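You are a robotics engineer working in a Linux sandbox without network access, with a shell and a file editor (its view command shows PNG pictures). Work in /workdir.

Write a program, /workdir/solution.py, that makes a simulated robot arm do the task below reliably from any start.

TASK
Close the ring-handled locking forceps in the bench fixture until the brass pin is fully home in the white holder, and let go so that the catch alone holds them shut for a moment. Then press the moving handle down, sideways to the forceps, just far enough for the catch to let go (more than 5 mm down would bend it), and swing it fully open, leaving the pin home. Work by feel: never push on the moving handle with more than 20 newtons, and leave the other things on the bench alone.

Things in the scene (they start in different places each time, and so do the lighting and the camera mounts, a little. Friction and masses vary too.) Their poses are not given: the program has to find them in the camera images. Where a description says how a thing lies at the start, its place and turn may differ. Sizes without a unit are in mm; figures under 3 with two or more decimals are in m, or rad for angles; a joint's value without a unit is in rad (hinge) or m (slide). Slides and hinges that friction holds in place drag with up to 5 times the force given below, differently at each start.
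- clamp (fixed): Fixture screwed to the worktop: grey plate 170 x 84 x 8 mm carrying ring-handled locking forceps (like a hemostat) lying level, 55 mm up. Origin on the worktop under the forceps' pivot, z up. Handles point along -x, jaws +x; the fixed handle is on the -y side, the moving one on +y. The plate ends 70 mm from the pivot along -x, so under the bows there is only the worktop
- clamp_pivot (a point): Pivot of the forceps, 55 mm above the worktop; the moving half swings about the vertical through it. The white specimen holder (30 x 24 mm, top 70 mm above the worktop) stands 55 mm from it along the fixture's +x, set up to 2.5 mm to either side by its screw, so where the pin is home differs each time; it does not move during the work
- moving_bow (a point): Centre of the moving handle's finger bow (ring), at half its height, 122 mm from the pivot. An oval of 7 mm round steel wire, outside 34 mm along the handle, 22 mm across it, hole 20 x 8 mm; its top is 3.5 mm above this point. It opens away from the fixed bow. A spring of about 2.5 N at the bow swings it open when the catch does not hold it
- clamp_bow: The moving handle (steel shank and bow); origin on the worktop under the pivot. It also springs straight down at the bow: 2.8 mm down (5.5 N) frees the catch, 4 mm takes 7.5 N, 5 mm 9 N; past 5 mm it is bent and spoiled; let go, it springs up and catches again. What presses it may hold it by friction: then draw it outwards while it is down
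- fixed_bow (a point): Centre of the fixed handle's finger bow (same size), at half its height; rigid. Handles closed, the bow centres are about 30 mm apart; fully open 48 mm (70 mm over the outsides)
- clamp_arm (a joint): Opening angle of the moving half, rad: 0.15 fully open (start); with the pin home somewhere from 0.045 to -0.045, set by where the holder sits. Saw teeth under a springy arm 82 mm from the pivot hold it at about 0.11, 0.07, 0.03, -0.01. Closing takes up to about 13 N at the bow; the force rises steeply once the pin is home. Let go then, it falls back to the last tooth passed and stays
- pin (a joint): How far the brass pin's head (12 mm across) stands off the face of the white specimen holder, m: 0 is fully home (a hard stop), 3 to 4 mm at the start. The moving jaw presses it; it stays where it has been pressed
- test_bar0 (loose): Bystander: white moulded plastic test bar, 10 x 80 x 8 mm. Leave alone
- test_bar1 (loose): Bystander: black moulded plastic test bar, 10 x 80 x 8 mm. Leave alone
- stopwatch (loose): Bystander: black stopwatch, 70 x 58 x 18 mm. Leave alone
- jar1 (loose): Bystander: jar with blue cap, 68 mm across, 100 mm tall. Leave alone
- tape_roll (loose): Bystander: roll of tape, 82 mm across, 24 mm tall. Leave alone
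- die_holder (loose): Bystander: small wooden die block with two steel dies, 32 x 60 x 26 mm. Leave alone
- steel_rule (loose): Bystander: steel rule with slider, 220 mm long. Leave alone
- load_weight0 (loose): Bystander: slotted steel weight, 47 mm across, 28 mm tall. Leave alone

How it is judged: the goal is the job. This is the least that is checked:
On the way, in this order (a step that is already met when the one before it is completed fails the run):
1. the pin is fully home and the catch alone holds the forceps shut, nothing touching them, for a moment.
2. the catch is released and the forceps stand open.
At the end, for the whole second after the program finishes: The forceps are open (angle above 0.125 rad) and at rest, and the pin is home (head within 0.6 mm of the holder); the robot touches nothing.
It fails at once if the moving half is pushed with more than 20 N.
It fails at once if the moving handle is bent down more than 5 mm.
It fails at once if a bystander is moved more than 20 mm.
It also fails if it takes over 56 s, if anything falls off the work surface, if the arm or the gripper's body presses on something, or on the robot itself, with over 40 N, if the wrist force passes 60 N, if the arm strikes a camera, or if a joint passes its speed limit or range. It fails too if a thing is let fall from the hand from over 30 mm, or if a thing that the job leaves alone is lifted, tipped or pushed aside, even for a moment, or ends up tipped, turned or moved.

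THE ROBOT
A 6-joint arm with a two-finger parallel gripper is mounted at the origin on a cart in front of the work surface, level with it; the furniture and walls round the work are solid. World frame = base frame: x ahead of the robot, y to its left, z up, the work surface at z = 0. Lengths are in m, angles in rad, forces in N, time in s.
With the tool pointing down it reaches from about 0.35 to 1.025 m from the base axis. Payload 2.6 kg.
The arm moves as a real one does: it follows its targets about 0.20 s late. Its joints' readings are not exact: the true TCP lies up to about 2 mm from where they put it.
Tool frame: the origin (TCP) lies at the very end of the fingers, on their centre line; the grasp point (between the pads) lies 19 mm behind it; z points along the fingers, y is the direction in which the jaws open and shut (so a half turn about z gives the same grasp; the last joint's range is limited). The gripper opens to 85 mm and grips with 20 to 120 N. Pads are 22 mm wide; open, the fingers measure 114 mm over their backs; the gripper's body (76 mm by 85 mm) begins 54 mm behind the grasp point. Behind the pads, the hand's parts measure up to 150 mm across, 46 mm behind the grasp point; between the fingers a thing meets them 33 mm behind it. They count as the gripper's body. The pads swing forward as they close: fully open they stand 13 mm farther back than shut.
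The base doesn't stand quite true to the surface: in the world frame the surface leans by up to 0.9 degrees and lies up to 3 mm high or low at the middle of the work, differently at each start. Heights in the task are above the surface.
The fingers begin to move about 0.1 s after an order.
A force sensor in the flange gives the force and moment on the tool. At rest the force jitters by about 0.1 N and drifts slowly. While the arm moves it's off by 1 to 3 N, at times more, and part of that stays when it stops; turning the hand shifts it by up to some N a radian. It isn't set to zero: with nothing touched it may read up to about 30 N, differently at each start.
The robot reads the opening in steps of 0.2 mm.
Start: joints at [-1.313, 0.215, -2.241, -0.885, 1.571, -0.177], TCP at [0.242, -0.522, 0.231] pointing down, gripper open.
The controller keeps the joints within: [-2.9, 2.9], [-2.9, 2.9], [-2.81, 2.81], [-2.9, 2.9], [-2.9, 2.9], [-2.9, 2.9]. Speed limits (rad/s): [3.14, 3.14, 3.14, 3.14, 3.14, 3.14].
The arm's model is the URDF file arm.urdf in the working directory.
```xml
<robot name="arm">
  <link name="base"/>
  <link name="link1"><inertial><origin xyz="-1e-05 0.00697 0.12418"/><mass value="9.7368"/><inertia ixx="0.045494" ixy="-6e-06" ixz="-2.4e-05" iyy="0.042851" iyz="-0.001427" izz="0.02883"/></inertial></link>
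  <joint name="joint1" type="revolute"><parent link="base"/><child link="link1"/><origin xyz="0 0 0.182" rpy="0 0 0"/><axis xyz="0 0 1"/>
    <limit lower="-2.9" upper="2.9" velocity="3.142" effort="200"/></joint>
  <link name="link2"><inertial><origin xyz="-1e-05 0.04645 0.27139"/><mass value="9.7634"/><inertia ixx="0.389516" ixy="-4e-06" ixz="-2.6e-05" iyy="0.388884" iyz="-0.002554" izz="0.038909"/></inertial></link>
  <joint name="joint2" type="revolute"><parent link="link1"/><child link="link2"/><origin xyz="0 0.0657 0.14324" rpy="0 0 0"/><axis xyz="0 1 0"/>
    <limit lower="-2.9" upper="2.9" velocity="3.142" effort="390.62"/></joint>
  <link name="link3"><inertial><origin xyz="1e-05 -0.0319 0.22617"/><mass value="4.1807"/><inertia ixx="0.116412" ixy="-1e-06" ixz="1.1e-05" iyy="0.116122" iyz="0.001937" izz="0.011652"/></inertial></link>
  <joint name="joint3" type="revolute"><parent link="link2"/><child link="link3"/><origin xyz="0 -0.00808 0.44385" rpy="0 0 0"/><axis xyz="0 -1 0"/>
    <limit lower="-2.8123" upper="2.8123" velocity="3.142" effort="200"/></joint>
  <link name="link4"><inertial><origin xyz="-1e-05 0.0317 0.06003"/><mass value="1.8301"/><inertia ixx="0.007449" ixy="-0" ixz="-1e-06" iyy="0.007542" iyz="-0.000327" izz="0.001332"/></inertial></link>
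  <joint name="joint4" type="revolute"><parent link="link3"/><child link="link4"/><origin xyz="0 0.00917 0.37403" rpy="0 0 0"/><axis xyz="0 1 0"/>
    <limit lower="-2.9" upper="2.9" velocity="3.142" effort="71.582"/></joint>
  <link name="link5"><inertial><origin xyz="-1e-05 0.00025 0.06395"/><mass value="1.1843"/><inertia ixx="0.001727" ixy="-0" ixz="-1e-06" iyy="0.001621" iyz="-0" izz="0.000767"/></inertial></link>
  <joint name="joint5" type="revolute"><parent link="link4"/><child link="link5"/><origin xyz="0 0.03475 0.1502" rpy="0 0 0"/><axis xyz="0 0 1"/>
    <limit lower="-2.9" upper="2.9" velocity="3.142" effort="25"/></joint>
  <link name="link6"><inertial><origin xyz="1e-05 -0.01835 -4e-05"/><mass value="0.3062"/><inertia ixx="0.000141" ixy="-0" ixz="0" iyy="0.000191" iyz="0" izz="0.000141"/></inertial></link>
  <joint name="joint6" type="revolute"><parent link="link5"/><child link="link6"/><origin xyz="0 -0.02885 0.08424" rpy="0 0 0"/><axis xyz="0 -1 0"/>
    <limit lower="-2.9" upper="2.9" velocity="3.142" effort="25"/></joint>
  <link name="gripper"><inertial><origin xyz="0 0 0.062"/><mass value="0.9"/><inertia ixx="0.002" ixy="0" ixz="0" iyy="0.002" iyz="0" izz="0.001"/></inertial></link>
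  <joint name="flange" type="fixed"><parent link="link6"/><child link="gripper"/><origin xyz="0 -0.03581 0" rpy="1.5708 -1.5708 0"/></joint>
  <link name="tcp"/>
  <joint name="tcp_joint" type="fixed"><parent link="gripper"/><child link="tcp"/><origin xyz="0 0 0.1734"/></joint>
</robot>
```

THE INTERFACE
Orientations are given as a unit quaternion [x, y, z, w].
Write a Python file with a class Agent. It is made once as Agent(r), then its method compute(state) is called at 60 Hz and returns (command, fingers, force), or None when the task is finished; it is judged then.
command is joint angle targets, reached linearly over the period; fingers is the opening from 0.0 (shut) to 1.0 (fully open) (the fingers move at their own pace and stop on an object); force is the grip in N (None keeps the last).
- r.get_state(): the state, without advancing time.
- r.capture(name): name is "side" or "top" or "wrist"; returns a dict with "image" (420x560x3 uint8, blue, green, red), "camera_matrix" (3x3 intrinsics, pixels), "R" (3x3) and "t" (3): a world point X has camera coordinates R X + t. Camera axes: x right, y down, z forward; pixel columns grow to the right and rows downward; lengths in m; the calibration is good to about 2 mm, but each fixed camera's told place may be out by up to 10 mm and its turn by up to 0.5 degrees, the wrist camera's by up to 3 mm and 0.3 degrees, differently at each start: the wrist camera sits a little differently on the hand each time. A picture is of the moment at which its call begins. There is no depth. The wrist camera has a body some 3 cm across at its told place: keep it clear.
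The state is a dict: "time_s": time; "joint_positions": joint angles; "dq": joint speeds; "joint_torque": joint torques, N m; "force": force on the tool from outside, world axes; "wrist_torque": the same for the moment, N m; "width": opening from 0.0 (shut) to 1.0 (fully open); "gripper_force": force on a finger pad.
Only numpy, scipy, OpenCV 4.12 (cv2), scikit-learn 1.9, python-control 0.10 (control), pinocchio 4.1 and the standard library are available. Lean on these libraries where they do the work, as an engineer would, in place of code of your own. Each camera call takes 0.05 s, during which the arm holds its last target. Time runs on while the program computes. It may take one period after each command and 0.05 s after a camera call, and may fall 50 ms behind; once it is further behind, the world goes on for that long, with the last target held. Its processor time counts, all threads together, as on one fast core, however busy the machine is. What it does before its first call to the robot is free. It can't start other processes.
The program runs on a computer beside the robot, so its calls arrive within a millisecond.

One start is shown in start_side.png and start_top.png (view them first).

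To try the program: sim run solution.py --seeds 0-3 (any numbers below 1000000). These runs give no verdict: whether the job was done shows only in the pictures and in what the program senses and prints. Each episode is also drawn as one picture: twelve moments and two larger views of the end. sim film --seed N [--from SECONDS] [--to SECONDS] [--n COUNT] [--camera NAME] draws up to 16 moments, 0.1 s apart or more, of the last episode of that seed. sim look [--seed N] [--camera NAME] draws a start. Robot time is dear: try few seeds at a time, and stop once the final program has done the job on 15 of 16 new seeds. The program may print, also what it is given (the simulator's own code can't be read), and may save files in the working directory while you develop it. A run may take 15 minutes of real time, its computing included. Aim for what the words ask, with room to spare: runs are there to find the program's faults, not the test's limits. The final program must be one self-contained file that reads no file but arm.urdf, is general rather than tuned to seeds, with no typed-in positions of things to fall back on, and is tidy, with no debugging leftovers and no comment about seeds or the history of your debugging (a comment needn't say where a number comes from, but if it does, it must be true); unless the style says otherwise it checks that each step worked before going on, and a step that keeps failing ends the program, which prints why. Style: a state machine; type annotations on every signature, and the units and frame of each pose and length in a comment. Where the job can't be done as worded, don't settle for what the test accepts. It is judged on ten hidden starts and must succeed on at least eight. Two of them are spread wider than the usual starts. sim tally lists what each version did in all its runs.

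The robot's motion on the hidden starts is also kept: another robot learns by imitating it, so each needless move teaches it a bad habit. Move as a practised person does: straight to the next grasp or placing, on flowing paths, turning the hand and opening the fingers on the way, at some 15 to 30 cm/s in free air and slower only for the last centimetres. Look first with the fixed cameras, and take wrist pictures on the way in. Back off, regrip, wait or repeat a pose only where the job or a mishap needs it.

View /workdir/start_side.png

View /workdir/start_top.png

```bash
cd /workdir; ls -la; sim --help; sim run --help; sim look --help; sim film --help; nproc
```

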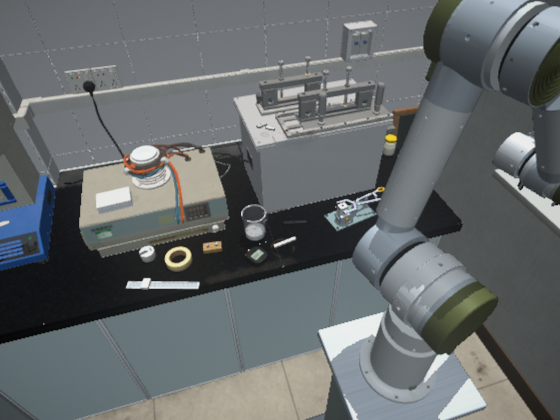

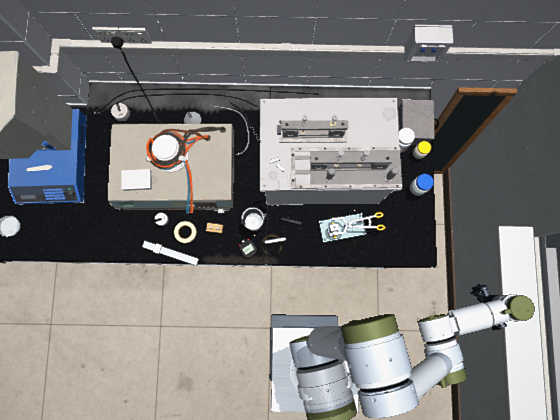

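```text
total 640
drwxr-xr-x  3 agent agent   4096 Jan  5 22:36 .
drwxr-xr-x 23 root  root    4096 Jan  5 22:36 ..
-rw-r--r--  1 agent agent   3045 Jan  1  1970 arm.urdf
drwxr-xr-x  2 agent agent   4096 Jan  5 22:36 pics
-rw-r--r--  1 agent agent 301699 Jan  1  1970 start_side.png
-rw-r--r--  1 agent agent 332346 Jan  1  1970 start_top.png
usage: sim [-h] {run,look,film,tally} ...

positional arguments:
  {run,look,film,tally}

options:
  -h, --help            show this help message and exit
usage: sim run [-h] [--seeds SEEDS] [--film] program

positional arguments:
  program

options:
  -h, --help     show this help message and exit
  --seeds SEEDS
  --film
usage: sim look [-h] [--seed SEED] [--camera CAMERA]

options:
  -h, --help       show this help message and exit
  --seed SEED
  --camera CAMERA
usage: sim film [-h] [--seed SEED] [--from START] [--to STOP] [--n N]
                [--camera CAMERA]

options:
  -h, --help       show this help message and exit
  --seed SEED
  --from START
  --to STOP
  --n N
  --camera CAMERA
4
```

```bash
cd /workdir; for s in 1 2 3; do sim look --seed $s; done; sim look --seed 1 --camera wrist; ls pics; sim tally
mkdir -p dev; cat > dev/cap.py <<'E'
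import numpy as np, pickle, time, os
class Agent:
    def __init__(s,r):
        s.r=r
    def compute(s,st):
        d={n:s.r.capture(n) for n in ('top','side','wrist')}
        d['st']=st
        k=len([f for f in os.listdir('/workdir/dev') if f.startswith('cap_')])
        pickle.dump(d,open(f'/workdir/dev/cap_{k}.pkl','wb'))
        np.set_printoptions(precision=4,suppress=True)
        print(k,st)
        for n in ('top','side','wrist'):
            c=d[n];print(n,c['camera_matrix'],c['R'],-np.array(c['R']).T@c['t'])
        return None
E
sim run dev/cap.py --seeds 0; ls dev
```

```text
picture: /workdir/pics/look_1.png
picture: /workdir/pics/look_2.png
picture: /workdir/pics/look_3.png
picture: /workdir/pics/look_4.png
look_1.png
look_2.png
look_3.png
look_4.png
no runs yet
seed 0: ran (1.45 s)
  peaks (forces smoothed over 0.04 s; joint_speed as a share of its limit): {'wrist_N': 0.05, 'joint_speed': 0.0}
  printed:
    0 {'time_s': 0.0, 'joint_positions': array([-1.3134,  0.215 , -2.2411, -0.8805,  1.5708, -0.1775]), 'dq': array([ 0.0019, -0.0011, -0.0008, -0.0009, -0.0011, -0.    ]), 'joint_torque': array([ -0.4446, -56.8267,  31.4138,  -6.5815,  -0.    ,   0.0019]), 'force': array([ 2.5853,  4.6031, -7.6868]), 'wrist_torque': array([ 0.1445, -0.0171,  0.0394]), 'gripper_force': 0.0, 'width': 0.9990632318501171}
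    top [[475.2123   0.     281.5972]
     [  0.     475.2123 214.4669]
     [  0.       0.       1.    ]] [[-0.0002 -1.     -0.0067]
     [-0.985   0.0014 -0.1727]
     [ 0.1727  0.0066 -0.9849]] [0.2792 0.1279 1.8005]
    side [[388.3019   0.     282.8166]
     [  0.     388.3019 205.9839]
     [  0.       0.       1.    ]] [[-0.3146 -0.9489 -0.0226]
     [-0.6543  0.2341 -0.7191]
     [ 0.6876 -0.2114 -0.6946]] [-0.3507  0.3924  0.9792]
    wrist [[432.7924   0.     276.8491]
     [  0.     432.7924 210.622 ]
     [  0.       0.       1.    ]] [[-0.9068 -0.4215 -0.0011]
     [-0.4012  0.8622  0.3092]
     [-0.1294  0.2808 -0.951 ]] [ 0.2711 -0.5939  0.3714]
1 run
cap.py
cap_0.pkl
```

View /workdir/pics/look_1.png

View /workdir/pics/look_2.png

View /workdir/pics/look_3.png

View /workdir/pics/look_4.png

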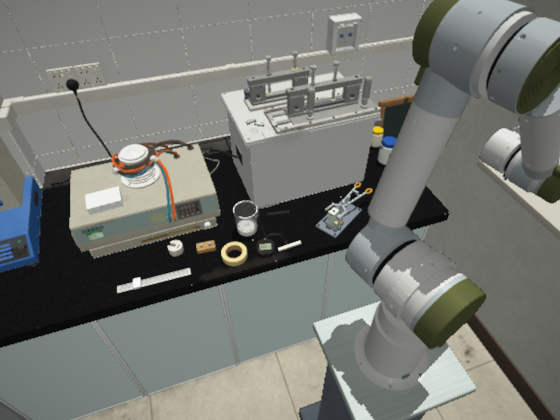

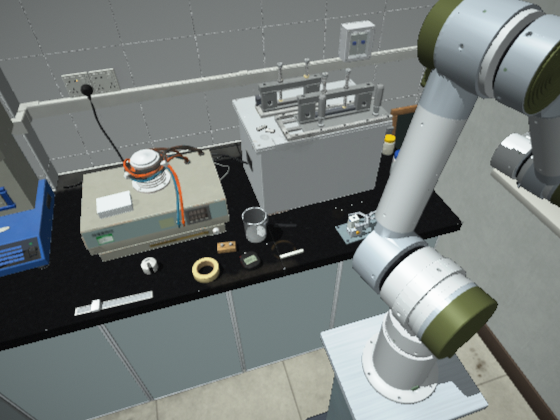

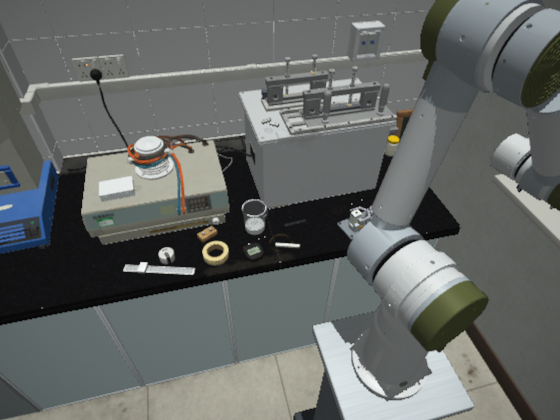

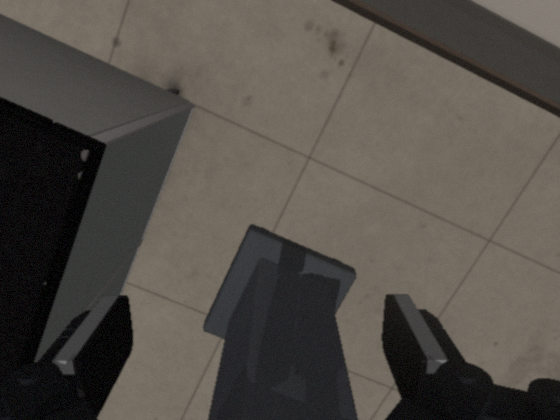

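```bash
cd /workdir; for s in $(seq 0 23); do p=$(sim look --seed $s --camera top | awk '{print $2}'); cp $p dev/top_$s.png; done
cat > dev/m.py <<'E'
import cv2,numpy as np
ims=[cv2.resize(cv2.imread(f'dev/top_{s}.png')[160:290,280:460],None,fx=2.2,fy=2.2,interpolation=cv2.INTER_CUBIC) for s in range(24)]
cv2.imwrite('dev/m.png',np.vstack([np.hstack(ims[i*4:i*4+4]) for i in range(6)]))
E
python3 dev/m.py; sim tally
```

View /workdir/dev/m.png

```text
version 1, dev/cap.py: 1 runs, on seeds 0; peak wrist force 0 N, highest fall 0 mm, largest shift of a thing to be left alone 0 mm
The program as it stands hasn't run.
```

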